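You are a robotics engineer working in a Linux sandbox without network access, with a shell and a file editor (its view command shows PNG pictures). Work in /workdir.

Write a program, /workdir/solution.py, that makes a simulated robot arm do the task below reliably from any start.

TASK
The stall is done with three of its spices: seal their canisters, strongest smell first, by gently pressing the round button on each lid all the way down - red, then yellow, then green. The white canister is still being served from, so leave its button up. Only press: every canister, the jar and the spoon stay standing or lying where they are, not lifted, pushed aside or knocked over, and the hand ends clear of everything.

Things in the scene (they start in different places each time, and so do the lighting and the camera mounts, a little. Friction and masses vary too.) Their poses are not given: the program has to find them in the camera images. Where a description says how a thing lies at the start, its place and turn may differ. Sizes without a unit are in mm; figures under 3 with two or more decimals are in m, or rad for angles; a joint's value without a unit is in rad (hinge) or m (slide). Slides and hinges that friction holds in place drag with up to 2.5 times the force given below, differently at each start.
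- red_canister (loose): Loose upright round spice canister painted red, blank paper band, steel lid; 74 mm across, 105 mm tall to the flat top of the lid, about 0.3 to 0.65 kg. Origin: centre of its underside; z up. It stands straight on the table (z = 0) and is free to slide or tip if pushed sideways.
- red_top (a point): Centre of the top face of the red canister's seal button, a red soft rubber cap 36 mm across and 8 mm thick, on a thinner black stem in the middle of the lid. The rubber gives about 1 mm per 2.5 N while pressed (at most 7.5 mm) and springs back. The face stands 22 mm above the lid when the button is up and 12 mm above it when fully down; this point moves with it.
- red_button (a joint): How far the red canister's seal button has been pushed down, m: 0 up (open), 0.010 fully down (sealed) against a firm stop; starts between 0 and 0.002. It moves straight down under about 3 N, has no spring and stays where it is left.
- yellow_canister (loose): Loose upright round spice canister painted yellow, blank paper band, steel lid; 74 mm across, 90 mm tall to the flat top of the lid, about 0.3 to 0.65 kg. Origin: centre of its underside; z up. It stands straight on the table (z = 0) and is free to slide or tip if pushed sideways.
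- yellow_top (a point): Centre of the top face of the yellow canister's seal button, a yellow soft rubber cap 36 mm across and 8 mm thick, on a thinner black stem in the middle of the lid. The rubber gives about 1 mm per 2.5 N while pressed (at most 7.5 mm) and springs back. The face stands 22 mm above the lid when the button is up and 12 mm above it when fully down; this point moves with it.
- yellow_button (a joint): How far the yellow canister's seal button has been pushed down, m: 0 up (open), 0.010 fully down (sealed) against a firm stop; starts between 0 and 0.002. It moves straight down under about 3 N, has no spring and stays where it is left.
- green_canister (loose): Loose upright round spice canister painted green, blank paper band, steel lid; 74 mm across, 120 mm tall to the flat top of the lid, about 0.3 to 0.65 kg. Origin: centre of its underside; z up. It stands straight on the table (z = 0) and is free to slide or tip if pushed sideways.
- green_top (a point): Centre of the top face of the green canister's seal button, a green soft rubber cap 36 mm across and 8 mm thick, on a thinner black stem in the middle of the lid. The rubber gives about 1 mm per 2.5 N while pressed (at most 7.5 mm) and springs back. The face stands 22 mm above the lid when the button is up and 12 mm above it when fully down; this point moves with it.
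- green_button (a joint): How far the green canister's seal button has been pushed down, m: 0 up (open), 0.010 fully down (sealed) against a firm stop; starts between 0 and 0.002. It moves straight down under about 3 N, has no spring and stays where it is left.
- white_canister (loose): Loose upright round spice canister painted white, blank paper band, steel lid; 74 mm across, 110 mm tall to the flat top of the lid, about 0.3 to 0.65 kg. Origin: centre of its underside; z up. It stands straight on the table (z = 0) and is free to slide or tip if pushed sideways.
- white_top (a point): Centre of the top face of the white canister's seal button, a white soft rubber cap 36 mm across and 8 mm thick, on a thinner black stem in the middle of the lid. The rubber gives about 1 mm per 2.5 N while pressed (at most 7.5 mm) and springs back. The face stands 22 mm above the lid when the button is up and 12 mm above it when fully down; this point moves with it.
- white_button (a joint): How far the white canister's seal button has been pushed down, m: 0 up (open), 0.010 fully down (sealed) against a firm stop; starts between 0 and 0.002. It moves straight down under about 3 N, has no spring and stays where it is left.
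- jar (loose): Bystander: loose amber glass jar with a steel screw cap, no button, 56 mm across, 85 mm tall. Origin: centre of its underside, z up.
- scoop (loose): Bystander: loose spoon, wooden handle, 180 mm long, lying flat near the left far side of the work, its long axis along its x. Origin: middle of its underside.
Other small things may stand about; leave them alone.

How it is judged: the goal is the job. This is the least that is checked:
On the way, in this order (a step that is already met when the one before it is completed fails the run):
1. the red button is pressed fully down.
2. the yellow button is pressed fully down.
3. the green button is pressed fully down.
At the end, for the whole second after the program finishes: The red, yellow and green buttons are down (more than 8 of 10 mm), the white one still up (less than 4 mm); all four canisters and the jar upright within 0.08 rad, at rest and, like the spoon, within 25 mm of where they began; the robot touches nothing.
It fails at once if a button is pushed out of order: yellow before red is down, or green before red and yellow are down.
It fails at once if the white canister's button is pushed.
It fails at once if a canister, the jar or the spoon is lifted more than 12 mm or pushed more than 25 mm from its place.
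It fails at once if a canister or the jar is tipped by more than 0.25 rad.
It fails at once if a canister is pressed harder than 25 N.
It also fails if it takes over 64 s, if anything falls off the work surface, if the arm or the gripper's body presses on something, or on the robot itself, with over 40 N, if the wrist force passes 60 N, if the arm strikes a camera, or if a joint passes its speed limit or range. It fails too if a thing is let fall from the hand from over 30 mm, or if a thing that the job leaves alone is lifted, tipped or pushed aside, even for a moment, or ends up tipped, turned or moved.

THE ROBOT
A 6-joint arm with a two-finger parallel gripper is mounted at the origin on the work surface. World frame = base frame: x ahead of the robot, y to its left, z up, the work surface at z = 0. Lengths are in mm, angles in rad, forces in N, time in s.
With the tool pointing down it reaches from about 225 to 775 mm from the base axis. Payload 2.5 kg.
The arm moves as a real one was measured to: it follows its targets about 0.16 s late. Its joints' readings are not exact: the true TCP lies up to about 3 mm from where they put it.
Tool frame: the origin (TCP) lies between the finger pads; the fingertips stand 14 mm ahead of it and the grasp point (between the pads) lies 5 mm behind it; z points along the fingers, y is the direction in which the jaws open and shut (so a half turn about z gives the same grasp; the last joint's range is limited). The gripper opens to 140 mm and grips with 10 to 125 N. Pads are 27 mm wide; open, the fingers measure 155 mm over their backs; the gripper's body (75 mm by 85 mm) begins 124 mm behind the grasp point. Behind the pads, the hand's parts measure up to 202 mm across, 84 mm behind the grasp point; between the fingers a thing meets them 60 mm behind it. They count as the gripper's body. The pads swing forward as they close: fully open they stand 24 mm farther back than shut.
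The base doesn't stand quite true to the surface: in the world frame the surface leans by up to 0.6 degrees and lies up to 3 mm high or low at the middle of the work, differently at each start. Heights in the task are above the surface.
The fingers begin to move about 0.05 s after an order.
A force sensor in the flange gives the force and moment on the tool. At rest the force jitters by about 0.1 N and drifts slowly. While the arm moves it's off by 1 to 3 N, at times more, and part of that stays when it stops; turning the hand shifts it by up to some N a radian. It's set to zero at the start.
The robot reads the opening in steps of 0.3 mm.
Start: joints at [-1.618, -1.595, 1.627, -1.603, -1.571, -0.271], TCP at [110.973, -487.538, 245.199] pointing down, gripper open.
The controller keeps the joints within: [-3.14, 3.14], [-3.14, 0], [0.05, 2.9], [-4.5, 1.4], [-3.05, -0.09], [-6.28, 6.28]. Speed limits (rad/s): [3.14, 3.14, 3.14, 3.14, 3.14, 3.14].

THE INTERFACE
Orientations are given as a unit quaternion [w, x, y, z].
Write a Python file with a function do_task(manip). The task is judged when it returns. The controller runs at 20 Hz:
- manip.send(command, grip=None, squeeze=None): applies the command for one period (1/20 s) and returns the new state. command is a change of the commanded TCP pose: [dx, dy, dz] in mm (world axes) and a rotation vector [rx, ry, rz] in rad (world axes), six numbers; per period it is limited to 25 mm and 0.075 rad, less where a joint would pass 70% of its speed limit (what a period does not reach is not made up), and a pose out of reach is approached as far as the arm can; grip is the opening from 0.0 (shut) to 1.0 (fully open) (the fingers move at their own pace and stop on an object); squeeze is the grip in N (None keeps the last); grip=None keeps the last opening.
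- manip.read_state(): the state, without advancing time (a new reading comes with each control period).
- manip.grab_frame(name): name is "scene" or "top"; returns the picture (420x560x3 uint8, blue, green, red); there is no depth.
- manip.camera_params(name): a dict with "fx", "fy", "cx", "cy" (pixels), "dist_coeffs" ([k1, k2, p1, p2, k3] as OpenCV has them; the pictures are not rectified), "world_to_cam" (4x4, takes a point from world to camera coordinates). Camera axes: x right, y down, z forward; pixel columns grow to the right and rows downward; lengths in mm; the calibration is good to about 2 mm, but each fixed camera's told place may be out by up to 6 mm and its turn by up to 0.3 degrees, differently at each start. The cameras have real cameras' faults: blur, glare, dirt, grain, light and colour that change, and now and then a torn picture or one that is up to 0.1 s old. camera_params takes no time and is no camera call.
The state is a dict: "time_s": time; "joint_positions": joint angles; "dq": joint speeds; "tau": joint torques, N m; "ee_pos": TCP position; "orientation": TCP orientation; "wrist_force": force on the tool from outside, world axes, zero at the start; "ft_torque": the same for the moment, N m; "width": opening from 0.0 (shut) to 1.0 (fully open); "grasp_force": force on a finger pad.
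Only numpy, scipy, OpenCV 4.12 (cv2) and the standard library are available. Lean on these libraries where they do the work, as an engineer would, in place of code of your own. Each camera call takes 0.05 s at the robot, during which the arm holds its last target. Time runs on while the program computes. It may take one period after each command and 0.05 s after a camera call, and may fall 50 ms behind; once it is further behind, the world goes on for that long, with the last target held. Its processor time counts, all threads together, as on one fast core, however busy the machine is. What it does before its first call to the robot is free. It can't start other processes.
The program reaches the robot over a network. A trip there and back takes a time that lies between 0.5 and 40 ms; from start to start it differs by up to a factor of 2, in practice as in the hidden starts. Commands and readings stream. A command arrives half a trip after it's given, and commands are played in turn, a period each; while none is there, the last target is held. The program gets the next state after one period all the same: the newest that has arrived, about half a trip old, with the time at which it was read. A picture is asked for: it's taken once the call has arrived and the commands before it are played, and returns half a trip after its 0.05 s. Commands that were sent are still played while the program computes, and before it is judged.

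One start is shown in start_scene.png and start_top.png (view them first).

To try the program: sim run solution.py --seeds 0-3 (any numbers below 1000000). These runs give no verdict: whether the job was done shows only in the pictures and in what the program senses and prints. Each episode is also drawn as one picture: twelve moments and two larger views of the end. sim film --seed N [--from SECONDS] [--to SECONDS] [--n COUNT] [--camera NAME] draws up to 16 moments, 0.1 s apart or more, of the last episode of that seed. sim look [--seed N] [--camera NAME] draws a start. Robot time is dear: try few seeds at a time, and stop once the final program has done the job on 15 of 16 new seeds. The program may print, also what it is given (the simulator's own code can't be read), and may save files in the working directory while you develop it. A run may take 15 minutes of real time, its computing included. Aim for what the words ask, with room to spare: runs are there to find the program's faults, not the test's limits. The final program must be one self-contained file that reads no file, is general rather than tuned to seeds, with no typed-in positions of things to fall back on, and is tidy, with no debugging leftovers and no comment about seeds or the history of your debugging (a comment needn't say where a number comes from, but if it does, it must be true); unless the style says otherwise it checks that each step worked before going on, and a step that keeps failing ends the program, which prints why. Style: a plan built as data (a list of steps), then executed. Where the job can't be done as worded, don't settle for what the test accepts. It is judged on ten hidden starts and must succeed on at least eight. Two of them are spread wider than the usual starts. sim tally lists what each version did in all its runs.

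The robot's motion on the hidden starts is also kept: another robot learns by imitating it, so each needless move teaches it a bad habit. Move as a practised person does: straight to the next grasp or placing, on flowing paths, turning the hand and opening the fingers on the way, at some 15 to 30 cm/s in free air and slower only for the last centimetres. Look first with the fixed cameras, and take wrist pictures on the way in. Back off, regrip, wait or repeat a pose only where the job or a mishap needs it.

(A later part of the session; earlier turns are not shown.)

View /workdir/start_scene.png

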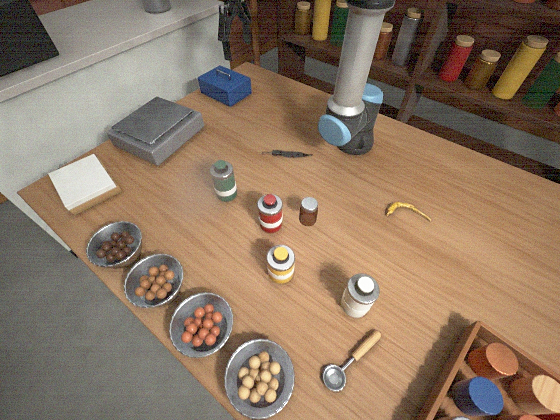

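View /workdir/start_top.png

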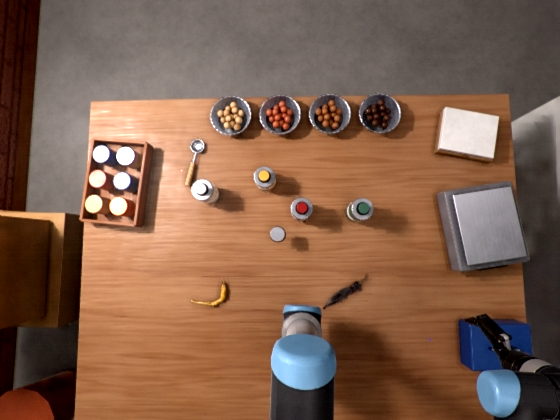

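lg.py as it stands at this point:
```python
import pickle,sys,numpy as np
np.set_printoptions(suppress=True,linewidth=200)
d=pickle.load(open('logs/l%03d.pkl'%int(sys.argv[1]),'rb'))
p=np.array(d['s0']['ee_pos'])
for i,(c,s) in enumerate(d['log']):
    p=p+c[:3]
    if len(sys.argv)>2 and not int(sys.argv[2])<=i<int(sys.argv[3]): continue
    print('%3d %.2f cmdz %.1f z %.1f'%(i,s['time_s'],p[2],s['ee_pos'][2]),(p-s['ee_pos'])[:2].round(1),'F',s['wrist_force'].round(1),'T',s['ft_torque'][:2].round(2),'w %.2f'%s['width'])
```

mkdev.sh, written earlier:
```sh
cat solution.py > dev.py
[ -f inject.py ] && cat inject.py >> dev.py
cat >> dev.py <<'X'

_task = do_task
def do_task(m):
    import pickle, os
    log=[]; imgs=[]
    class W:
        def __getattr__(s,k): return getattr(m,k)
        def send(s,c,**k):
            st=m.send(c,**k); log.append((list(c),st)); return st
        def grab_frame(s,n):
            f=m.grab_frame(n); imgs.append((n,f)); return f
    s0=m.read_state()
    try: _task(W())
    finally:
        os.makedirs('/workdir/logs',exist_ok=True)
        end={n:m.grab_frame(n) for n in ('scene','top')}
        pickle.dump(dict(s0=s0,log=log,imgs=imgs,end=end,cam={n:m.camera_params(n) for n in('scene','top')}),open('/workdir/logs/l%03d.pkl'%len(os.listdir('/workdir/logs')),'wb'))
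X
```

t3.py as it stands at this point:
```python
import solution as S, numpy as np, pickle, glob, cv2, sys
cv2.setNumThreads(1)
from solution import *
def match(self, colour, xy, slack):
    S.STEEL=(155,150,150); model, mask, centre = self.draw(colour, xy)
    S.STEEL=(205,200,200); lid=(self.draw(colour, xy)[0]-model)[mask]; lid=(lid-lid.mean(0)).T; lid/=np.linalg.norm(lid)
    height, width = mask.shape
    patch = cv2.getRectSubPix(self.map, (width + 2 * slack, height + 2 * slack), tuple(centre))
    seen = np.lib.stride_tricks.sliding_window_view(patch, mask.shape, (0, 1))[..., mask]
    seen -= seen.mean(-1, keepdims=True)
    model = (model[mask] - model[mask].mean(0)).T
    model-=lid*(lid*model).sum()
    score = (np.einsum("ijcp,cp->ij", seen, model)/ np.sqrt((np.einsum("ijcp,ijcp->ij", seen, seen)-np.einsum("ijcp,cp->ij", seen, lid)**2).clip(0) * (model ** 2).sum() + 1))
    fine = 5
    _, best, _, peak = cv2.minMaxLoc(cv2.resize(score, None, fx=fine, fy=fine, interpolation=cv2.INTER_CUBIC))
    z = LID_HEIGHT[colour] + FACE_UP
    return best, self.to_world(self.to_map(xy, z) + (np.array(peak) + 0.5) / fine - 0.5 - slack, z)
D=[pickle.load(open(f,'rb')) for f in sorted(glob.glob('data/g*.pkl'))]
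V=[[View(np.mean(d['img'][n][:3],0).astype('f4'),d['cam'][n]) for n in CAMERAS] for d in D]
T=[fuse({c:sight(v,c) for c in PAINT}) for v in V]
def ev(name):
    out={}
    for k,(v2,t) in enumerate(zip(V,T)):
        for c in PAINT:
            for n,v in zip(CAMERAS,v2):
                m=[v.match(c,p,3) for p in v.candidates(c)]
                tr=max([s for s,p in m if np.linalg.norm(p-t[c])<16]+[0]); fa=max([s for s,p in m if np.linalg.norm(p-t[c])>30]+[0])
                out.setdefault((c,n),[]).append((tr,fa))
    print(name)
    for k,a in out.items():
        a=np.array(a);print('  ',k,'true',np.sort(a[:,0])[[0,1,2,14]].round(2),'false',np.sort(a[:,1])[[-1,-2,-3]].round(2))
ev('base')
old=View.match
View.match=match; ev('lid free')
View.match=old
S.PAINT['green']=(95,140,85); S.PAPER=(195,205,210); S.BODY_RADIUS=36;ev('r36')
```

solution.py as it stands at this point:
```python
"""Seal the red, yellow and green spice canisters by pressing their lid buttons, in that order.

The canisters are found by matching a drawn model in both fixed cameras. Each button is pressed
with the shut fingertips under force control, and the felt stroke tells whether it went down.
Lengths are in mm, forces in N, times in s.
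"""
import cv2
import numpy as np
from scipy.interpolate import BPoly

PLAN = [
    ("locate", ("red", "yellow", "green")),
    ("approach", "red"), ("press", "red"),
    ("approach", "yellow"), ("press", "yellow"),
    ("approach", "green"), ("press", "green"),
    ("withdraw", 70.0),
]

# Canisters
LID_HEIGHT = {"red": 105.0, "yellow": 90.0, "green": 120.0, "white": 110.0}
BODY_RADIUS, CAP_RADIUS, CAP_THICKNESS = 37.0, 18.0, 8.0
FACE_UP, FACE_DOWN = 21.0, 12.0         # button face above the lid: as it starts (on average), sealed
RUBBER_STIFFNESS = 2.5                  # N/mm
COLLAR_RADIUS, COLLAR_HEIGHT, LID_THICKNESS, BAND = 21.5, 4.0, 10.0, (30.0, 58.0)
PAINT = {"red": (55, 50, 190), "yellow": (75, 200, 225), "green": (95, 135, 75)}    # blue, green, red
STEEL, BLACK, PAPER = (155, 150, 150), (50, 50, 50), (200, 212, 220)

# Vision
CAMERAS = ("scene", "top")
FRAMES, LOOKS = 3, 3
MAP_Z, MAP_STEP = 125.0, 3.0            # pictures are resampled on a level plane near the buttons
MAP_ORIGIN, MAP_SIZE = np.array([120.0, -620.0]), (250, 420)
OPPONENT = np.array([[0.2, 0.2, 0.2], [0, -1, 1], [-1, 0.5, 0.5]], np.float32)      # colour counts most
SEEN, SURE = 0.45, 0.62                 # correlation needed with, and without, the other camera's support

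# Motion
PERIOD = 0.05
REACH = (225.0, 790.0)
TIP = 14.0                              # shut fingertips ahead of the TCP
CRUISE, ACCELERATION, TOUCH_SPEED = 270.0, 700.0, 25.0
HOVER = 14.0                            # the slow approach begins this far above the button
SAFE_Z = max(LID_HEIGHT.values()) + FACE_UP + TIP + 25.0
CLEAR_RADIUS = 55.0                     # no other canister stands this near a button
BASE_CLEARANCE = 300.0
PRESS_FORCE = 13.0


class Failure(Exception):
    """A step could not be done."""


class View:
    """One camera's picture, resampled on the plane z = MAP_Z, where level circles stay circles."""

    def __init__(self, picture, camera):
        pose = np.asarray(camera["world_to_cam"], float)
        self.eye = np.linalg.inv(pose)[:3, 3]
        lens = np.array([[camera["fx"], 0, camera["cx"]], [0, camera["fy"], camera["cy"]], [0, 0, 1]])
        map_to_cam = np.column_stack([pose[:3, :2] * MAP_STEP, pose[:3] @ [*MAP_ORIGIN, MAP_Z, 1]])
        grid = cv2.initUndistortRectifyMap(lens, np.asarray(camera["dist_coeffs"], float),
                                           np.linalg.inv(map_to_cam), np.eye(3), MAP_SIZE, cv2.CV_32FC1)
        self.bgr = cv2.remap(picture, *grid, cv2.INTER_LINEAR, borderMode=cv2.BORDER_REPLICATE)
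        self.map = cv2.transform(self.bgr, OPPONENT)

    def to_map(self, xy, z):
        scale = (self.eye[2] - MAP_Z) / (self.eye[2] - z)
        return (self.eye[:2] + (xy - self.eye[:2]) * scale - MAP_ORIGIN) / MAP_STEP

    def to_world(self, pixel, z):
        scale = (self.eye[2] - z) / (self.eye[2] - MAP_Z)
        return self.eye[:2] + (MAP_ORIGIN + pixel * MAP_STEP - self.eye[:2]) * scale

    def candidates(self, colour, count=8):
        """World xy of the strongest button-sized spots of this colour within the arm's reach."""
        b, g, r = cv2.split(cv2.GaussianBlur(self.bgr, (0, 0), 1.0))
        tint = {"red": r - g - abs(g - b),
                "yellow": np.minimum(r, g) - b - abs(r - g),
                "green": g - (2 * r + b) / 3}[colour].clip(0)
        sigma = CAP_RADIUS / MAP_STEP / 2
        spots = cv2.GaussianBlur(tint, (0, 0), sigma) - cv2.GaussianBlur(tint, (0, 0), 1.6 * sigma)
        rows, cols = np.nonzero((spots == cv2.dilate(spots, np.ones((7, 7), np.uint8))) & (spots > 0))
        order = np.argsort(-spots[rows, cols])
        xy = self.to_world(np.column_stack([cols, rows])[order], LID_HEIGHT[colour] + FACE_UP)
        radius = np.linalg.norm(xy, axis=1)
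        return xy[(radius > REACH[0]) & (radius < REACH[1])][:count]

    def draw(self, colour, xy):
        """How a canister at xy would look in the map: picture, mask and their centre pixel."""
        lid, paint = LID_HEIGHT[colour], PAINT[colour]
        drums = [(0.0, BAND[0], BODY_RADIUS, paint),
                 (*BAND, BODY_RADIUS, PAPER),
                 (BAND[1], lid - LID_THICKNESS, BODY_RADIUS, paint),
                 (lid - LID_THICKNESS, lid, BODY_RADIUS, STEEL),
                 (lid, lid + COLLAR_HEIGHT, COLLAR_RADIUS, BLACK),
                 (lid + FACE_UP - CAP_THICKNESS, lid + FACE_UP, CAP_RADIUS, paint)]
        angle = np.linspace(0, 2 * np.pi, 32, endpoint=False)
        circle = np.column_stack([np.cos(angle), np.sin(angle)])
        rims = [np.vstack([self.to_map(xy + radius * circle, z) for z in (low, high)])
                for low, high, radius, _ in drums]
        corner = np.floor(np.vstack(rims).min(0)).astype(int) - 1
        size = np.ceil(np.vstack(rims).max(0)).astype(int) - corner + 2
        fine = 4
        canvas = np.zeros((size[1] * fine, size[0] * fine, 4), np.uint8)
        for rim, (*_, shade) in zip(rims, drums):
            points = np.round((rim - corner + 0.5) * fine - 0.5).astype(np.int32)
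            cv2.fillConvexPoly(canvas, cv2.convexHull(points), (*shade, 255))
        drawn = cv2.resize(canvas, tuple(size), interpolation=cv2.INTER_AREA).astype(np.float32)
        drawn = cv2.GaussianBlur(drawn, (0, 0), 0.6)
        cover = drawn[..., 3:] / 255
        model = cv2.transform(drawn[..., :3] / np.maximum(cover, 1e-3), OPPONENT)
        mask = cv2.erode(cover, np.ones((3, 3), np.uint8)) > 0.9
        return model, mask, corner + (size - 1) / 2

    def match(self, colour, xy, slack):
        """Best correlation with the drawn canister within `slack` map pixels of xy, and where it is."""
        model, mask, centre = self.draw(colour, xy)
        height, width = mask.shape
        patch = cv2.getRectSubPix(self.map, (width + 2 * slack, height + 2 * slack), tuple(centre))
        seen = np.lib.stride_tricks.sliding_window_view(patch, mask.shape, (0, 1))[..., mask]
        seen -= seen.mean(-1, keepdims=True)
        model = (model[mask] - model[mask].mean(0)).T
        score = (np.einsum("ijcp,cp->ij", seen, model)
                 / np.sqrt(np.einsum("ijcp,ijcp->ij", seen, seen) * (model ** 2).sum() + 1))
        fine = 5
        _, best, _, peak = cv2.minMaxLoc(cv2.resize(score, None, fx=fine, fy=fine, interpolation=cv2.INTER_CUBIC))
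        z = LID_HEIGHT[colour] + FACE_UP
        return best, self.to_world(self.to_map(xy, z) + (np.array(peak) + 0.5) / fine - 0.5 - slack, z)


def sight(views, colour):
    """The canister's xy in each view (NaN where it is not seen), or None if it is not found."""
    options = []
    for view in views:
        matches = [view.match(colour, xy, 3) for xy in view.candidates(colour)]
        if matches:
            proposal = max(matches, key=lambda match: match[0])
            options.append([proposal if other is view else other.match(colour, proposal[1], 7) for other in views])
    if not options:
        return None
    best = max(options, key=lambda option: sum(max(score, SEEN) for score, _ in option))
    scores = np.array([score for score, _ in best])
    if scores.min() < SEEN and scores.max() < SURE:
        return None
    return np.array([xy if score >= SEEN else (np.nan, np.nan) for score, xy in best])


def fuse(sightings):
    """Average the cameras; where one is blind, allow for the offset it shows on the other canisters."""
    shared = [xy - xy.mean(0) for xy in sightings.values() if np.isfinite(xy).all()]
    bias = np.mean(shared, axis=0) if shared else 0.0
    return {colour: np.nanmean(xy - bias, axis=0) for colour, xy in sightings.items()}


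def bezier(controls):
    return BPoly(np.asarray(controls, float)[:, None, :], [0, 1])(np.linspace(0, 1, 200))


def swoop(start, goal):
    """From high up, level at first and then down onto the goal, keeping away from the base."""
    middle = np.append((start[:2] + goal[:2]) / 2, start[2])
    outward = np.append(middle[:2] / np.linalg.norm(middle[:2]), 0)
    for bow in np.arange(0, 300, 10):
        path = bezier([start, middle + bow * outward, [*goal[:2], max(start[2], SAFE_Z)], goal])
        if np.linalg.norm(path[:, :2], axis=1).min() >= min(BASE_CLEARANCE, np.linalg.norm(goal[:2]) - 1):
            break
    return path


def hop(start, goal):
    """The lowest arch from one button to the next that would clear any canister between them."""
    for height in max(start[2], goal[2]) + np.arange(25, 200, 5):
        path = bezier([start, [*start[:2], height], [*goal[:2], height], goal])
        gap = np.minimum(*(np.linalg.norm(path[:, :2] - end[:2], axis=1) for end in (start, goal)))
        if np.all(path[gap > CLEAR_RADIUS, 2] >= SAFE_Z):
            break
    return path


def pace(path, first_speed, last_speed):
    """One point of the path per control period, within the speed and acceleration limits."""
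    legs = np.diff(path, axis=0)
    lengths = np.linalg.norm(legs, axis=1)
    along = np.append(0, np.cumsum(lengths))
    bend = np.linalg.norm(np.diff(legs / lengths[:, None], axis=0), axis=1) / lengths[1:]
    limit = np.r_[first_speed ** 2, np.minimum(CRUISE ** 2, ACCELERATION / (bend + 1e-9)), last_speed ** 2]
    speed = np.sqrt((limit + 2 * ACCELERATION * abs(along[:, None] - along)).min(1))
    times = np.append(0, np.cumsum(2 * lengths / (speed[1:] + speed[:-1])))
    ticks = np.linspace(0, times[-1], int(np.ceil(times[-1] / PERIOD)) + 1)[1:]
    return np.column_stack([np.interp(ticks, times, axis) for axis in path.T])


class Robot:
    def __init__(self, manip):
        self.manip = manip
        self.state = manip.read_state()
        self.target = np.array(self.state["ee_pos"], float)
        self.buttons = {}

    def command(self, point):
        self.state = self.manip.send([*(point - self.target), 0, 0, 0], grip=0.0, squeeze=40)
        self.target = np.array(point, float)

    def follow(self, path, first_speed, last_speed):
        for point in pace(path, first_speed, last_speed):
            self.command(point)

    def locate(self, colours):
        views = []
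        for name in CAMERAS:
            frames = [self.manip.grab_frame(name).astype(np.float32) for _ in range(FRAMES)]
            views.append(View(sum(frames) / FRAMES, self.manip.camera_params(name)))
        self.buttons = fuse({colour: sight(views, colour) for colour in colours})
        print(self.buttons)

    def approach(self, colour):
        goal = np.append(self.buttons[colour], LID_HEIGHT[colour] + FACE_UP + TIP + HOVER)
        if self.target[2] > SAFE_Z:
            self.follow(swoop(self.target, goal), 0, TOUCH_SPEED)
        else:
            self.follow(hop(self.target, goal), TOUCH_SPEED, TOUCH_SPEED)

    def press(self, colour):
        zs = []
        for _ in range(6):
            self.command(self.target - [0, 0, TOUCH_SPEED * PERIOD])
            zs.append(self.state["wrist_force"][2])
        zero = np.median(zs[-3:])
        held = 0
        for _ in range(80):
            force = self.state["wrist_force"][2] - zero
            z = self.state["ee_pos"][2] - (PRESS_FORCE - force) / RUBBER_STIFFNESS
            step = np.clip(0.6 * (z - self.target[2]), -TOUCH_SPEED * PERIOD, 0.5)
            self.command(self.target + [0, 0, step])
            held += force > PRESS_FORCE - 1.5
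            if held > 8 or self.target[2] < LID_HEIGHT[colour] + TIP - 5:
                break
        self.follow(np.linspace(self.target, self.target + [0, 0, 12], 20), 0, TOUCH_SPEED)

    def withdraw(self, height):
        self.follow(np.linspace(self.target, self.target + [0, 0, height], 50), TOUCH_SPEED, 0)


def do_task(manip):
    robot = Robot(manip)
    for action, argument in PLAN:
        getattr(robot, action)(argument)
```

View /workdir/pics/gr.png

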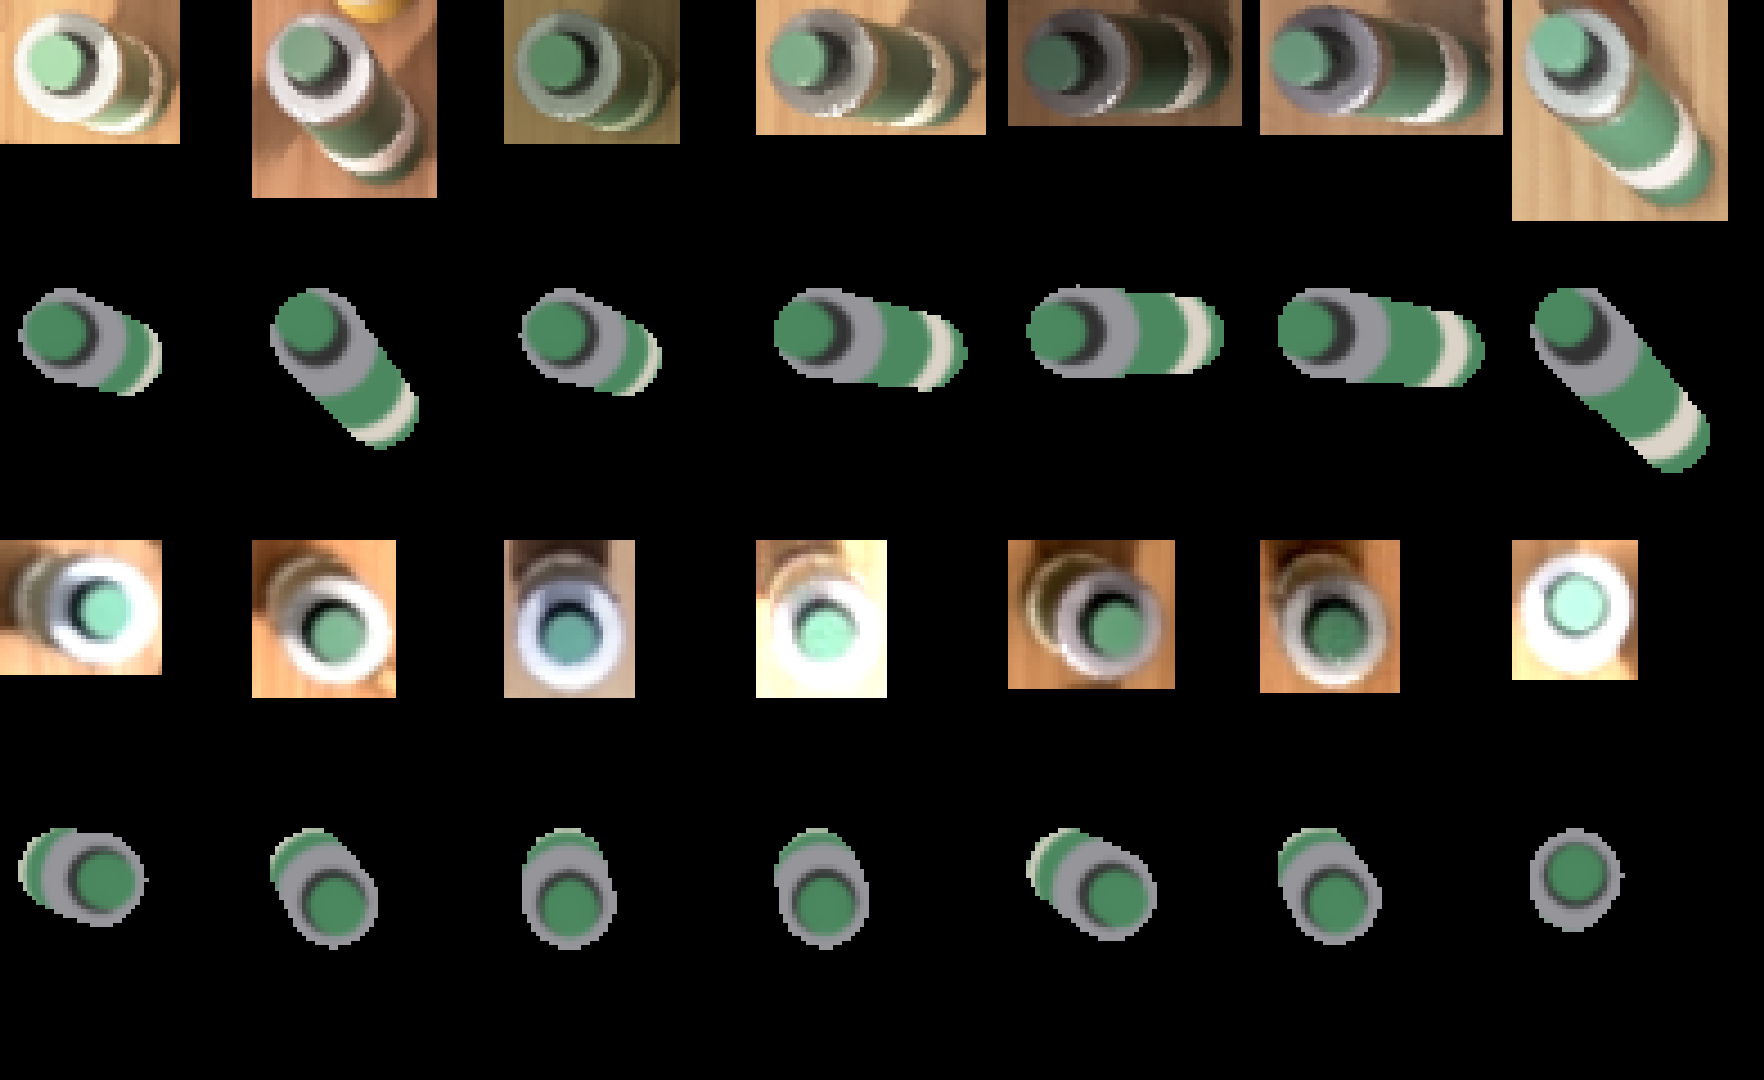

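```bash
cd /workdir; python3 - <<'E'
s=open('solution.py').read()
a=s.index('        drums = ['); b=s.index('                 (lid, lid + COLLAR')
s=s[:a]+'        drums = [(lid, lid, BODY_RADIUS, STEEL),\n'+s[b:]
open('head.py','w').write(s)
t=open('t3.py').read()
t=t[:t.index('def match')].replace('solution','head')+t[t.index('D=['):t.index("ev('base')")]+'''
ev('head')
S.STEEL=(175,170,170);S.PAINT['green']=(110,150,90);ev('brighter')
S.OPPONENT[0]=0.12;V=[[View(np.mean(d['img'][n][:3],0).astype('f4'),d['cam'][n]) for n in CAMERAS] for d in D];ev('lw .12')
r=[]
for v in V:
    q=np.array([np.diff(sight(v,c),axis=0)[0] for c in PAINT]); r+=list(q-np.nanmean(q,0))
print(np.nanstd(r,0))
'''
open('t5.py','w').write(t)
E
python3 t5.py
```

```text
head
   ('red', 'scene') true [0.89 0.92 0.93 0.96] false [0.74 0.69 0.68]
   ('red', 'top') true [0.88 0.9  0.9  0.96] false [0.69 0.61 0.61]
   ('yellow', 'scene') true [0.89 0.89 0.91 0.95] false [0.65 0.64 0.55]
   ('yellow', 'top') true [0.   0.71 0.77 0.91] false [0.69 0.68 0.62]
   ('green', 'scene') true [0.78 0.83 0.83 0.87] false [0.51 0.5  0.49]
   ('green', 'top') true [0.77 0.77 0.78 0.86] false [0.42 0.42 0.38]
brighter
   ('red', 'scene') true [0.9  0.93 0.93 0.96] false [0.74 0.69 0.68]
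   ('red', 'top') true [0.89 0.91 0.92 0.96] false [0.7  0.61 0.61]
   ('yellow', 'scene') true [0.9  0.91 0.91 0.95] false [0.64 0.63 0.54]
   ('yellow', 'top') true [0.   0.73 0.79 0.91] false [0.69 0.68 0.63]
   ('green', 'scene') true [0.78 0.84 0.84 0.88] false [0.49 0.48 0.47]
   ('green', 'top') true [0.8  0.8  0.8  0.87] false [0.43 0.4  0.39]
lw .12
   ('red', 'scene') true [0.94 0.95 0.95 0.97] false [0.81 0.8  0.76]
   ('red', 'top') true [0.93 0.95 0.95 0.97] false [0.71 0.64 0.63]
   ('yellow', 'scene') true [0.93 0.94 0.94 0.97] false [0.69 0.67 0.59]
   ('yellow', 'top') true [0.   0.8  0.83 0.94] false [0.74 0.73 0.66]
   ('green', 'scene') true [0.86 0.87 0.88 0.91] false [0.59 0.59 0.58]
   ('green', 'top') true [0.82 0.83 0.84 0.91] false [0.56 0.48 0.46]
[1.45897955 1.17502273]
```

```bash
cd /workdir; python3 - <<'E'
t=open('t3.py').read()
t=t[:t.index('def match')]+'''
def match(self, colour, xy, slack):
    model, mask, centre = self.draw(colour, xy)
    height, width = mask.shape
    px=np.argwhere(mask)[:,::-1]+centre-(np.array([width,height])-1)/2
    w=np.where(np.linalg.norm(px-self.to_map(xy,LID_HEIGHT[colour]+5),axis=1)<37/MAP_STEP,1,W).astype('f4'); w/=w.sum()
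    patch = cv2.getRectSubPix(self.map, (width + 2 * slack, height + 2 * slack), tuple(centre))
    seen = np.lib.stride_tricks.sliding_window_view(patch, mask.shape, (0, 1))[..., mask]
    seen -= (seen@w)[...,None]
    model = (model[mask] - w@model[mask]).T
    score = (np.einsum("ijcp,cp->ij", seen, model*w)/ np.sqrt(((seen*seen)@w).sum(-1) * (model ** 2@w).sum() + 1))
    fine = 5
    _, best, _, peak = cv2.minMaxLoc(cv2.resize(score, None, fx=fine, fy=fine, interpolation=cv2.INTER_CUBIC))
    z = LID_HEIGHT[colour] + FACE_UP
    return best, self.to_world(self.to_map(xy, z) + (np.array(peak) + 0.5) / fine - 0.5 - slack, z)
'''+t[t.index('D=['):t.index("ev('base')")]+'''
View.match=match
S.STEEL=(170,165,165);S.PAINT['green']=(105,145,90);S.PAPER=(190,205,215)
for W in (1,.4,.2):
    ev(W)
'''
open('t6.py','w').write(t)
E
python3 t6.py
```

```text
1
   ('red', 'scene') true [0.76 0.8  0.83 0.9 ] false [0.34 0.33 0.33]
   ('red', 'top') true [0.77 0.78 0.83 0.92] false [0.53 0.52 0.51]
   ('yellow', 'scene') true [0.78 0.78 0.79 0.9 ] false [0.38 0.38 0.38]
   ('yellow', 'top') true [0.   0.69 0.71 0.88] false [0.52 0.52 0.48]
   ('green', 'scene') true [0.58 0.62 0.64 0.79] false [0.32 0.29 0.27]
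   ('green', 'top') true [0.56 0.57 0.58 0.71] false [0.42 0.38 0.34]
0.4
   ('red', 'scene') true [0.84 0.85 0.86 0.93] false [0.46 0.44 0.43]
   ('red', 'top') true [0.82 0.84 0.87 0.94] false [0.61 0.55 0.55]
   ('yellow', 'scene') true [0.84 0.84 0.85 0.92] false [0.49 0.47 0.45]
   ('yellow', 'top') true [0.   0.7  0.73 0.9 ] false [0.62 0.58 0.57]
   ('green', 'scene') true [0.69 0.69 0.69 0.81] false [0.35 0.33 0.32]
   ('green', 'top') true [0.65 0.66 0.68 0.77] false [0.45 0.4  0.35]
0.2
   ('red', 'scene') true [0.87 0.88 0.88 0.94] false [0.55 0.52 0.51]
   ('red', 'top') true [0.84 0.86 0.88 0.95] false [0.65 0.58 0.55]
   ('yellow', 'scene') true [0.87 0.87 0.87 0.93] false [0.55 0.54 0.49]
   ('yellow', 'top') true [0.   0.7  0.74 0.9 ] false [0.66 0.64 0.6 ]
   ('green', 'scene') true [0.74 0.75 0.75 0.83] false [0.37 0.37 0.36]
   ('green', 'top') true [0.7  0.7  0.72 0.8 ] false [0.46 0.41 0.37]
```

```bash
cd /workdir; python3 - <<'E'
s=open('solution.py').read()
head='''"""Seal the red, yellow and green spice canisters by pressing their lid buttons, in that order.

The canisters are found by matching a drawn model in both fixed cameras. Each button is pressed
with the shut fingertips under force control, and what the wrist feels tells whether it went down.
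Lengths are in mm, forces in N, times in s.
"""
from collections import Counter, deque

import cv2
import numpy as np
from scipy.interpolate import BPoly

PLAN = [
    ("locate", ("red", "yellow", "green")),
    ("approach", "red"),
    ("press", "red"),
    ("approach", "yellow"),
    ("press", "yellow"),
    ("approach", "green"),
    ("press", "green"),
    ("withdraw", 70.0),
]
ATTEMPTS = 3
RETREAT = 100.0                         # rise after a failed step

# Canisters
LID_HEIGHT = {"red": 105.0, "yellow": 90.0, "green": 120.0, "white": 110.0}
BODY_RADIUS, CAP_RADIUS, CAP_THICKNESS = 37.0, 18.0, 8.0
FACE_UP, FACE_DOWN = 21.0, 12.0         # button face above the lid: at the start (on average), sealed
RUBBER_STIFFNESS = 2.5                  # N/mm
COLLAR_RADIUS, COLLAR_HEIGHT, LID_THICKNESS, BAND = 21.5, 4.0, 10.0, (30.0, 58.0)
PAINT = {"red": (55, 50, 190), "yellow": (75, 200, 225), "green": (105, 145, 90)}   # blue, green, red
STEEL, BLACK, PAPER = (170, 165, 165), (50, 50, 50), (190, 205, 215)

# Vision
CAMERAS = ("scene", "top")
FRAMES = 3
MAP_Z, MAP_STEP = 125.0, 3.0            # pictures are resampled on a level plane near the buttons
MAP_ORIGIN, MAP_SIZE = np.array([120.0, -620.0]), (250, 420)
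OPPONENT = np.array([[0.2, 0.2, 0.2], [0, -1, 1], [-1, 0.5, 0.5]], np.float32)      # colour counts most
SURE = {"red": 0.63, "yellow": 0.63, "green": 0.50}     # correlation at which one camera alone is believed
SUPPORT = 0.8                           # share of that which will do when both cameras agree

# Motion
PERIOD = 0.05
REACH = (225.0, 790.0)
TIP = 14.0                              # shut fingertips ahead of the TCP
SQUEEZE = 40.0
CRUISE, ACCELERATION, TOUCH_SPEED = 270.0, 700.0, 25.0
HOVER = 13.0                            # the slow approach begins this far above the button
LIFT = 10.0                             # straight rise off a button
SAFE_Z = max(LID_HEIGHT.values()) + FACE_UP + TIP + 25.0
CLEAR_RADIUS = 55.0                     # within this of a button the fingertips are over no other canister
BASE_CLEARANCE = 300.0
BUMP_FORCE = 15.0

# Pressing
TOUCH_FORCE = 1.5                       # half the drag of a light button
FIRM_FORCE = 11.0                       # more than a button can drag, so it is on its stop
AIM_FORCE = 15.0                        # the hand is never sent deeper than would give this
PRESS_GAIN = 0.6
PRESS_TIME = 4.0
HEIGHT_ERROR = 8.0                      # surface and arm together
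MIN_STROKE, SEALED_TOLERANCE = 6.5, 3.5


'''
s=head+s[s.index('class Failure'):]
a=s.index('def sight'); b=s.index('def fuse')
s=s[:a]+'''def sight(views, colour):
    """The canister's xy in each view (NaN where it is not seen), or None if it is not found."""
    options = []
    for view in views:
        matches = [view.match(colour, xy, 3) for xy in view.candidates(colour)]
        if matches:
            best = max(matches, key=lambda match: match[0])
            options.append([best if other is view else other.match(colour, best[1], 7) for other in views])
    if not options:
        return None
    enough = SUPPORT * SURE[colour]
    chosen = max(options, key=lambda option: sum(max(score, enough) for score, _ in option))
    scores = [score for score, _ in chosen]
    if min(scores) < enough and max(scores) < SURE[colour]:
        return None
    return np.array([xy if score >= enough else (np.nan, np.nan) for score, xy in chosen])


'''+s[b:]
a=s.index('def hop'); b=s.index('def pace')
s=s[:a]+'''def hop(start, goal):
    """Straight up off one button, then the lowest arch to the next that clears any canister between."""
    lifted = start + [0, 0, LIFT]
    for height in max(lifted[2], goal[2]) + np.arange(25, 200, 5):
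        arch = bezier([lifted, [*start[:2], height], [*goal[:2], height], goal])
        gap = np.minimum(*(np.linalg.norm(arch[:, :2] - end[:2], axis=1) for end in (start, goal)))
        if np.all(arch[gap > CLEAR_RADIUS, 2] >= SAFE_Z):
            break
    return np.vstack([np.linspace(start, lifted, 20, endpoint=False), arch])


'''+s[b:]
s=s.replace('def pace(path, first_speed, last_speed):\n    """One point of the path per control period, within the speed and acceleration limits."""','def pace(path, last_speed):\n    """One point of the path per control period, from rest, within the speed and acceleration limits."""').replace('np.r_[first_speed ** 2,','np.r_[0.0,')
s=s[:s.index('class Robot')]+'''def felt_stroke(heights, forces):
    """From a press's record: how far the button has sunk, and the TCP height of its unloaded face now."""
    faces = heights + forces / RUBBER_STIFFNESS
    first_touch = np.argmin(np.cumsum(np.append(0, forces - TOUCH_FORCE))[:-1])
    return faces[first_touch] - faces[-1], faces[-1]


class Robot:
    """The plan's actions. Each checks its own outcome and raises Failure if it did not work."""

    def __init__(self, manip):
        self.manip = manip
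        self.state = manip.read_state()
        self.target = np.array(self.state["ee_pos"], float)
        self.sightings = {}

    @property
    def position(self):
        return np.asarray(self.state["ee_pos"], float)

    def command(self, point):
        self.state = self.manip.send([*(point - self.target), 0, 0, 0], grip=0.0, squeeze=SQUEEZE)
        self.target = point

    def locate(self, colours):
        views = []
        for name in CAMERAS:
            picture = np.median([self.manip.grab_frame(name) for _ in range(FRAMES)], axis=0)
            views.append(View(picture.astype(np.float32), self.manip.camera_params(name)))
        for colour in colours:
            sighting = sight(views, colour)
            if sighting is not None:
                self.sightings[colour] = sighting
        missing = [colour for colour in colours if colour not in self.sightings]
        if missing:
            raise Failure(f"no canister found for {', '.join(missing)}")

    def approach(self, colour):
        """Shut the fingers on the way and arrive just above the button, still sinking slowly."""
        start = self.target
        goal = np.append(fuse(self.sightings)[colour], LID_HEIGHT[colour] + FACE_UP + TIP + HOVER)
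        path = swoop(start, goal) if start[2] > SAFE_Z else hop(start, goal)
        for point in pace(path, TOUCH_SPEED):
            self.command(point)
            under_way = np.linalg.norm(self.position - start) > LIFT
            if under_way and np.linalg.norm(self.state["wrist_force"]) > BUMP_FORCE:
                raise Failure("the hand met something on the way")
        if self.state["width"] > 0.03:
            raise Failure("the fingers did not shut")
        if np.linalg.norm(self.position[:2] - goal[:2]) > CAP_RADIUS:
            raise Failure("the hand did not get over the button")

    def press(self, colour):
        """Push down until the button has run its stroke and stands firm on its stop."""
        up, down = LID_HEIGHT[colour] + TIP + np.array([FACE_UP, FACE_DOWN])
        deepest_search = LID_HEIGHT[colour] + TIP + HEIGHT_ERROR
        record = [(self.position[2], self.state["wrist_force"][2])]
        for _ in range(round(PRESS_TIME / PERIOD)):
            heights, readings = np.array(record).T
            in_air = heights >= min(heights[0], up + HEIGHT_ERROR)
            forces = readings - np.median(readings[in_air])
            stroke, face = felt_stroke(heights, forces)
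            if forces[-2:].min() >= FIRM_FORCE and (stroke >= MIN_STROKE or abs(face - down) <= SEALED_TOLERANCE):
                print(f"{colour} sealed: sank {stroke:.1f} mm, firm at {forces[-1]:.1f} N")
                return
            # The arm lags, so steer the target to the depth at which the rubber would give AIM_FORCE.
            step = PRESS_GAIN * (face - AIM_FORCE / RUBBER_STIFFNESS - self.target[2])
            step = max(step, -TOUCH_SPEED * PERIOD)
            if forces[-1] < TOUCH_FORCE and self.target[2] + step < deepest_search:
                step = 0.0
            self.command(self.target + [0, 0, step])
            record.append((self.position[2], self.state["wrist_force"][2]))
        if forces[-1] < TOUCH_FORCE:
            raise Failure("no button felt")
        raise Failure(f"the button sank only {stroke:.1f} mm under {forces[-1]:.1f} N")

    def withdraw(self, rise):
        """Rise straight up and come to rest clear of everything."""
        for point in pace(np.linspace(self.target, self.target + [0, 0, rise], 100), 0.0):
            self.command(point)
        for _ in range(20):
            if np.linalg.norm(self.position - self.target) < 1.0:
                break
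            self.command(self.target)
        self.target = self.position
        if self.position[2] < SAFE_Z or np.linalg.norm(self.state["wrist_force"]) > BUMP_FORCE:
            raise Failure("the hand is not clear")


def recovery(action, argument):
    """The steps that prepare another attempt at a failed step."""
    if action not in ("approach", "press"):
        return []
    steps = [("withdraw", RETREAT), ("locate", (argument,))]
    return steps + [("approach", argument)] if action == "press" else steps


def do_task(manip):
    robot = Robot(manip)
    steps, failures = deque(PLAN), Counter()
    while steps:
        action, argument = step = steps.popleft()
        try:
            getattr(robot, action)(argument)
        except Failure as reason:
            failures[step] += 1
            print(f"{action} {argument} failed: {reason}")
            if failures[step] < ATTEMPTS:
                steps.extendleft(reversed(recovery(action, argument) + [step]))
            else:
                print(f"stopping: {action} {argument} failed {ATTEMPTS} times")
                steps = deque(recovery(action, argument)[:1])       # only back away
'''
open('solution.py','w').write(s)
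E
sh mkdev.sh; rm -r logs; sim run dev.py --seeds 2-5
```

```text
seed 2: ran (15.04 s)
  peaks (forces smoothed over 0.04 s; joint_speed as a share of its limit): {'wrist_N': 13.77, 'joint_speed': 0.21}
  printed:
    red sealed: sank 9.6 mm, firm at 11.9 N
    yellow sealed: sank 8.9 mm, firm at 11.6 N
    green sealed: sank 9.8 mm, firm at 12.3 N
seed 3: ran (17.75 s, 0.07 s of it while the program computed)
  peaks (forces smoothed over 0.04 s; joint_speed as a share of its limit): {'wrist_N': 13.03, 'joint_speed': 0.27}
  printed:
    red sealed: sank 9.0 mm, firm at 12.2 N
    yellow sealed: sank 8.7 mm, firm at 11.9 N
    green sealed: sank 10.0 mm, firm at 11.8 N
seed 4: ran (14.57 s, 0.06 s of it while the program computed)
  peaks (forces smoothed over 0.04 s; joint_speed as a share of its limit): {'wrist_N': 14.03, 'joint_speed': 0.21}
  printed:
    red sealed: sank 8.2 mm, firm at 11.4 N
    yellow sealed: sank 9.5 mm, firm at 12.4 N
    green sealed: sank 10.0 mm, firm at 12.1 N
seed 5: ran (15.49 s, 0.07 s of it while the program computed)
  peaks (forces smoothed over 0.04 s; joint_speed as a share of its limit): {'wrist_N': 12.58, 'joint_speed': 0.25}
  printed:
    red sealed: sank 10.1 mm, firm at 11.3 N
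    yellow sealed: sank 7.9 mm, firm at 12.4 N
    green sealed: sank 8.9 mm, firm at 11.5 N
seed 2 drawn, picture: /workdir/pics/film_34_2.png
seed 3 drawn, picture: /workdir/pics/film_34_3.png
seed 4 drawn, picture: /workdir/pics/film_34_4.png
seed 5 drawn, picture: /workdir/pics/film_34_5.png
4 run
```

```bash
cd /workdir; cat > chk.py <<'E'
import solution as S, numpy as np, pickle, glob, cv2, sys
from solution import *
np.set_printoptions(suppress=True,precision=1,linewidth=200)
S.PAINT['white']=(220,225,228)
rows=[]
for f in sorted(glob.glob('logs/l*.pkl'))[int(sys.argv[1]):]:
    d=pickle.load(open(f,'rb'))
    pic={n:np.median([i for k,i in d['imgs'][:6] if k==n],0).astype('f4') for n in CAMERAS}
    V=[View(pic[n],d['cam'][n]) for n in CAMERAS]; E=View(d['end']['scene'].astype('f4'),d['cam']['scene'])
    pos={c:sight(V,c)[0] for c in ('red','yellow','green')}
    pos['white']=max([V[0].match('white',np.array([x,y],float),7) for x in range(330,730,40) for y in range(-400,420,40) if min(np.hypot(*(p-[x,y])) for p in pos.values())>70],key=lambda m:m[0])[1]
    P=np.array([s['ee_pos'] for c,s in d['log']]);F=np.array([s['wrist_force'] for c,s in d['log']])
    txt=f[-7:-4];r=[[],[]]
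    for c,xy in pos.items():
        o=[]
        for j,v in enumerate((V[0],E)):
            best=[]
            for h in np.arange(6,27.):
                S.FACE_UP=h; best.append((*v.match(c,xy,2),h))
            S.FACE_UP=21.; o.append(max(best,key=lambda a:a[0]))
            r[j].append(cv2.resize(cv2.getRectSubPix(v.bgr,(44,44),tuple(v.to_map(xy,LID_HEIGHT[c]))),None,fx=2.6,fy=2.6,interpolation=cv2.INTER_CUBIC))
        txt+=' | %s %2d>%2d sh %.1f'%(c[0],o[0][2],o[1][2],np.linalg.norm(o[0][1]-o[1][1]))
        if c!='white':
            m=(np.linalg.norm(P[:,:2]-xy,axis=1)<20);i=np.where(m)[0][np.argmax(F[m,2])]
            txt+=' dz %+.1f'%(P[i,2]+F[i,2]/2.5-LID_HEIGHT[c]-26)
    clear=min((P[np.linalg.norm(P[:,:2]-pos['white'],axis=1)<55,2]-14-132).tolist()+[999])
    free=P[:,2]>165
    print(txt,'| white clr %.0f freeF %.1f vmax %.0f'%(clear,np.linalg.norm(F[free],axis=1).max(),np.linalg.norm(np.diff(P,axis=0),axis=1).max()*20))
    rows.append(np.hstack(r[0]+r[1]))
if len(rows)%2: rows.append(rows[0]*0)
cv2.imwrite('pics/ba.png',np.vstack([np.hstack([rows[i],np.zeros((rows[0].shape[0],30,3)),rows[i+1]]) for i in range(0,len(rows),2)]).clip(0,255).astype('u1'))
E
python3 chk.py 0; python3 lg.py 0 40 125; sim film --seed 2 --from 3 --to 8.5 --n 12; sim tally
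```

View /workdir/pics/ba.png

```text
000 | r 20> 8 sh 0.6 dz -0.8 | y 23>12 sh 0.6 dz -1.8 | g 22>12 sh 0.6 dz +0.7 | w 20>20 sh 0.0 | white clr 999 freeF 3.0 vmax 269
001 | r 23>12 sh 0.6 dz -2.2 | y 23>14 sh 0.9 dz -4.7 | g 22>11 sh 0.6 dz -1.1 | w 19>22 sh 8.5 | white clr 66 freeF 3.4 vmax 268
002 | r 18> 9 sh 0.6 dz +0.6 | y 22>12 sh 0.0 dz +0.0 | g 23>13 sh 0.0 dz -3.4 | w 24>24 sh 0.0 | white clr 55 freeF 4.3 vmax 268
003 | r 22>12 sh 0.6 dz +2.6 | y 21>12 sh 0.0 dz +3.1 | g 25>14 sh 0.0 dz +3.3 | w 23>23 sh 0.6 | white clr 85 freeF 3.3 vmax 268
 40 2.45 cmdz 229.5 z 234.2 [30.3 34.1] F [-0.7 -0.5 -0.4] T [ 0.02 -0.01] w 0.00
 41 2.50 cmdz 227.7 z 232.9 [30.3 34.1] F [-0.3 -1.1 -0.3] T [ 0.03 -0.  ] w 0.00
 42 2.55 cmdz 225.8 z 231.5 [30.2 34. ] F [-1.5 -0.9  0.7] T [ 0.02 -0.02] w 0.00
 43 2.60 cmdz 223.7 z 230.0 [30.2 34. ] F [ 0.2 -1.   0.9] T [0.02 0.  ] w 0.00
 44 2.65 cmdz 221.3 z 228.3 [30.1 33.9] F [-0.4  0.  -0.5] T [0.01 0.  ] w 0.00
 45 2.70 cmdz 218.7 z 226.5 [30.  33.8] F [-0.5 -1.3  0.2] T [0.02 0.  ] w 0.00
 46 2.75 cmdz 215.7 z 224.4 [29.9 33.7] F [-0.2  1.  -0.9] T [ 0.01 -0.01] w 0.00
 47 2.80 cmdz 212.3 z 222.1 [29.8 33.6] F [-1.  -0.8 -1.6] T [0.01 0.01] w 0.00
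 48 2.85 cmdz 208.5 z 219.6 [29.6 33.3] F [-1.3  0.  -0.2] T [ 0.02 -0.01] w 0.00
 49 2.90 cmdz 204.0 z 216.7 [29.3 33. ] F [-1.2  0.9 -0.5] T [0.01 0.  ] w 0.00
 50 2.95 cmdz 198.6 z 213.3 [28.8 32.5] F [-0.3 -1.   0.4] T [ 0.02 -0.01] w 0.00
 51 3.00 cmdz 192.3 z 209.5 [28.  31.6] F [-0.1 -1.3  1.4] T [0.03 0.01] w 0.00
 52 3.05 cmdz 185.4 z 205.1 [26.  29.5] F [-0.2 -1.9  0.9] T [ 0.04 -0.02] w 0.00
 53 3.10 cmdz 178.3 z 199.9 [22.8 25.9] F [ 0.7  0.2 -0. ] T [ 0.07 -0.04] w 0.00
 54 3.15 cmdz 171.1 z 194.0 [18.7 21.4] F [ 1.4 -0.7  1.6] T [ 0.11 -0.06] w 0.00
 55 3.20 cmdz 164.4 z 187.5 [14.3 16.4] F [-0.2 -0.3  0.7] T [ 0.1  -0.09] w 0.00
 56 3.25 cmdz 159.0 z 180.7 [10.  11.6] F [ 0.2 -0.3  0.4] T [ 0.13 -0.09] w 0.00
 57 3.30 cmdz 155.2 z 173.9 [6.5 7.4] F [ 0.7 -0.9  0.6] T [ 0.11 -0.08] w 0.00
 58 3.35 cmdz 153.0 z 167.7 [3.9 4.4] F [ 1.7 -0.7  0.4] T [ 0.11 -0.07] w 0.00
 59 3.40 cmdz 158.2 z 162.4 [2.3 2.5] F [ 0.9  0.1 -0.3] T [ 0.08 -0.05] w 0.00
 60 3.45 cmdz 157.0 z 159.0 [1.4 1.3] F [-0.2  0.3 -1.3] T [ 0.06 -0.03] w 0.00
 61 3.50 cmdz 155.8 z 157.7 [0.9 0.7] F [ 0.  -1.1  0.5] T [ 0.05 -0.  ] w 0.00
 62 3.55 cmdz 154.5 z 157.3 [0.4 0.4] F [ 0.2 -1.   1. ] T [ 0.04 -0.01] w 0.00
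 63 3.60 cmdz 153.3 z 156.7 [0.2 0.2] F [ 0.3 -1.   1.6] T [0.04 0.02] w 0.00
 64 3.65 cmdz 152.0 z 155.8 [0.1 0.1] F [ 0.1 -1.1  0.8] T [0.01 0.01] w 0.00
 65 3.70 cmdz 150.8 z 154.8 [0.  0.1] F [ 0.  -0.9  0.9] T [0.02 0.01] w 0.00
 66 3.75 cmdz 149.6 z 153.6 [0. 0.] F [-0.7 -0.3  1.2] T [0.02 0.  ] w 0.00
 67 3.80 cmdz 148.5 z 152.4 [0. 0.] F [-0.1 -0.1  1.6] T [0.02 0.03] w 0.00
 68 3.85 cmdz 147.5 z 151.3 [0. 0.] F [-0.3  0.   1.8] T [0.02 0.01] w 0.00
 69 3.90 cmdz 146.3 z 150.1 [0. 0.] F [-0.  -0.3  1.1] T [0.02 0.03] w 0.00
 70 3.95 cmdz 145.1 z 149.0 [0. 0.] F [ 0.2 -0.2  1.1] T [0.02 0.02] w 0.00
 71 4.00 cmdz 143.9 z 147.9 [-0.  0.] F [0.6 0.  0.7] T [0.02 0.02] w 0.00
 72 4.05 cmdz 142.6 z 146.7 [-0.  0.] F [ 1.3 -1.2  0.3] T [0.01 0.02] w 0.00
 73 4.10 cmdz 141.4 z 145.5 [-0.  0.] F [ 0.9 -0.9  0.7] T [0.02 0.03] w 0.00
 74 4.15 cmdz 140.2 z 144.3 [-0.  0.] F [-0.3 -0.8  0.7] T [0.02 0.03] w 0.00
 75 4.20 cmdz 139.0 z 143.1 [-0.  0.] F [-0.7 -0.2  1.3] T [0.01 0.02] w 0.00
 76 4.25 cmdz 137.9 z 141.8 [-0.  0.] F [ 0.3 -0.1  0.8] T [0.02 0.02] w 0.00
 77 4.30 cmdz 136.7 z 140.7 [-0.  0.] F [ 0.9 -0.4  0.6] T [0. 0.] w 0.00
 78 4.35 cmdz 135.4 z 139.5 [-0.  0.] F [ 0.8 -0.2  0.5] T [0.02 0.02] w 0.00
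 79 4.40 cmdz 134.2 z 138.3 [-0. -0.] F [0.7 0.2 3.2] T [0.12 0.22] w 0.00
 80 4.45 cmdz 133.6 z 137.2 [-0.1 -0. ] F [-0.   1.1  3.9] T [0.15 0.38] w 0.00
 81 4.50 cmdz 132.9 z 136.1 [-0.1 -0. ] F [-0.8  1.4  3.8] T [0.15 0.3 ] w 0.00
 82 4.55 cmdz 131.9 z 135.1 [-0. -0.] F [-0.5  0.5  4. ] T [0.16 0.3 ] w 0.00
 83 4.60 cmdz 130.9 z 134.2 [-0.1 -0. ] F [-0.4  0.4  4. ] T [0.18 0.32] w 0.00
 84 4.65 cmdz 130.0 z 133.3 [-0.1 -0. ] F [-0.4 -0.3  3.7] T [0.19 0.34] w 0.00
 85 4.70 cmdz 129.0 z 132.4 [-0.1 -0. ] F [-0.4 -0.5  3.9] T [0.21 0.34] w 0.00
 86 4.75 cmdz 128.2 z 131.5 [-0.1 -0. ] F [-0.3  0.3  3.3] T [0.21 0.32] w 0.00
 87 4.80 cmdz 127.1 z 130.5 [-0.1 -0. ] F [0.1 0.4 3. ] T [0.23 0.31] w 0.00
 88 4.85 cmdz 126.0 z 129.6 [-0.1 -0. ] F [-0.1  0.4  3.1] T [0.24 0.34] w 0.00
 89 4.90 cmdz 125.1 z 128.6 [-0.1 -0.1] F [-0.6  0.1  4.1] T [0.27 0.4 ] w 0.00
 90 4.95 cmdz 124.4 z 127.7 [-0.1 -0.1] F [-1.6  0.5  6.3] T [0.38 0.67] w 0.00
 91 5.00 cmdz 124.0 z 126.9 [-0.1 -0.1] F [-2.4  1.   7.5] T [0.42 0.9 ] w 0.00
 92 5.05 cmdz 123.7 z 126.1 [-0.2 -0.1] F [-3.2  1.1  9.8] T [0.5 1.1] w 0.00
 93 5.10 cmdz 123.7 z 125.6 [-0.2 -0.1] F [-3.   0.7 10.8] T [0.56 1.29] w 0.00
 94 5.15 cmdz 123.6 z 125.2 [-0.2 -0.1] F [-3.9  0.7 12.2] T [0.59 1.42] w 0.00
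 95 5.20 cmdz 123.6 z 124.9 [-0.2 -0.1] F [-4.   1.2 12.8] T [0.6 1.5] w 0.00
 96 5.25 cmdz 124.5 z 124.7 [-0.2 -0.1] F [-4.3  1.1 13.7] T [0.62 1.56] w 0.00
 97 5.30 cmdz 126.9 z 124.7 [-0.2 -0.1] F [-4.4  1.1 13.4] T [0.61 1.55] w 0.00
 98 5.35 cmdz 131.0 z 125.0 [-0.2 -0.1] F [-4.4  1.  12.6] T [0.57 1.44] w 0.00
 99 5.40 cmdz 136.7 z 126.2 [-0.1 -0.2] F [-3.5  1.3  9.6] T [0.46 1.1 ] w 0.00
100 5.45 cmdz 143.8 z 128.3 [ 0.7 -1.3] F [-1.6  0.1  3.1] T [0.24 0.47] w 0.00
101 5.50 cmdz 150.8 z 131.7 [ 2.3 -3.6] F [-1.2 -0.4 -1.4] T [0.05 0.03] w 0.00
102 5.55 cmdz 157.5 z 136.5 [ 4.4 -6.9] F [-0.8 -0.  -0.8] T [0.08 0.03] w 0.00
103 5.60 cmdz 163.9 z 142.3 [  6.8 -11.1] F [-0.3  1.1 -0.6] T [0.1  0.04] w 0.00
104 5.65 cmdz 169.9 z 148.7 [  9.7 -15.9] F [-0.5  1.  -1. ] T [0.12 0.05] w 0.00
105 5.70 cmdz 175.3 z 155.0 [ 13.  -21.4] F [0.2 0.6 0.3] T [0.13 0.08] w 0.00
106 5.75 cmdz 179.6 z 161.2 [ 16.1 -26.7] F [-0.5  0.4 -0.6] T [0.14 0.04] w 0.00
107 5.80 cmdz 182.8 z 167.2 [ 18.5 -30.7] F [-0.5  0.7 -0.3] T [0.14 0.07] w 0.00
108 5.85 cmdz 184.8 z 172.5 [ 20.1 -33.5] F [-0.8 -0.1  0.3] T [0.09 0.06] w 0.00
109 5.90 cmdz 186.0 z 176.9 [ 21.1 -35.3] F [-0.6 -0.   0.6] T [0.07 0.03] w 0.00
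110 5.95 cmdz 186.2 z 180.4 [ 21.8 -36.4] F [-0.5  0.2 -0.8] T [0.05 0.01] w 0.00
111 6.00 cmdz 185.5 z 182.9 [ 22.1 -37. ] F [-0.4 -0.1  0.1] T [0.03 0.01] w 0.00
112 6.05 cmdz 184.0 z 184.4 [ 22.3 -37.3] F [-2.   0.6  2. ] T [0.04 0.  ] w 0.00
113 6.10 cmdz 181.4 z 185.1 [ 22.3 -37.3] F [-0.9  0.2 -0.2] T [ 0.02 -0.01] w 0.00
114 6.15 cmdz 177.6 z 184.8 [ 22.1 -36.9] F [-0.2  1.5  0.1] T [ 0. -0.] w 0.00
115 6.20 cmdz 172.7 z 183.5 [ 21.2 -35.5] F [1.  0.5 0.1] T [ 0.01 -0.  ] w 0.00
116 6.25 cmdz 167.2 z 181.2 [ 19.3 -32.4] F [-0.2 -1.4  0.9] T [-0.01 -0.02] w 0.00
117 6.30 cmdz 161.2 z 177.8 [ 16.7 -27.9] F [ 1.5 -1.3  0.3] T [-0.04 -0.03] w 0.00
118 6.35 cmdz 154.9 z 173.5 [ 13.7 -22.9] F [-0.2  0.9  0.5] T [-0.09 -0.06] w 0.00
119 6.40 cmdz 148.7 z 168.4 [ 10.5 -17.6] F [-0.3 -1.2  0.5] T [-0.1  -0.04] w 0.00
120 6.45 cmdz 143.6 z 162.8 [  7.4 -12.4] F [ 0.4 -0.8  1. ] T [-0.11 -0.09] w 0.00
121 6.50 cmdz 140.0 z 156.9 [ 4.8 -8. ] F [ 0.1 -1.8  0.3] T [-0.11 -0.07] w 0.00
122 6.55 cmdz 138.0 z 151.4 [ 3.  -4.7] F [ 1.1 -1.  -0.5] T [-0.1  -0.04] w 0.00
123 6.60 cmdz 142.4 z 146.6 [ 1.7 -2.7] F [-0.6 -1.5 -0.6] T [-0.06 -0.04] w 0.00
124 6.65 cmdz 141.3 z 143.3 [ 1.1 -1.5] F [-0.  -0.5 -1.8] T [-0.03 -0.01] w 0.00
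picture: /workdir/pics/part_0_2.png
version 1, grab.py: 2 runs, on seeds 0-1; peak wrist force 0 N, highest fall 0 mm, largest shift of a thing to be left alone 0 mm
version 2, grab.py: 26 runs, on seeds 2-27; peak wrist force 0 N, highest fall 0 mm, largest shift of a thing to be left alone 0 mm
version 3, dev.py: 2 runs, on seeds 0-1; peak wrist force 13 N, highest fall 0 mm, largest shift of a thing to be left alone 0 mm
version 4, dev.py: 4 runs, on seeds 2-5; peak wrist force 14 N, highest fall 0 mm, largest shift of a thing to be left alone 0 mm
The program as it stands hasn't run.
```

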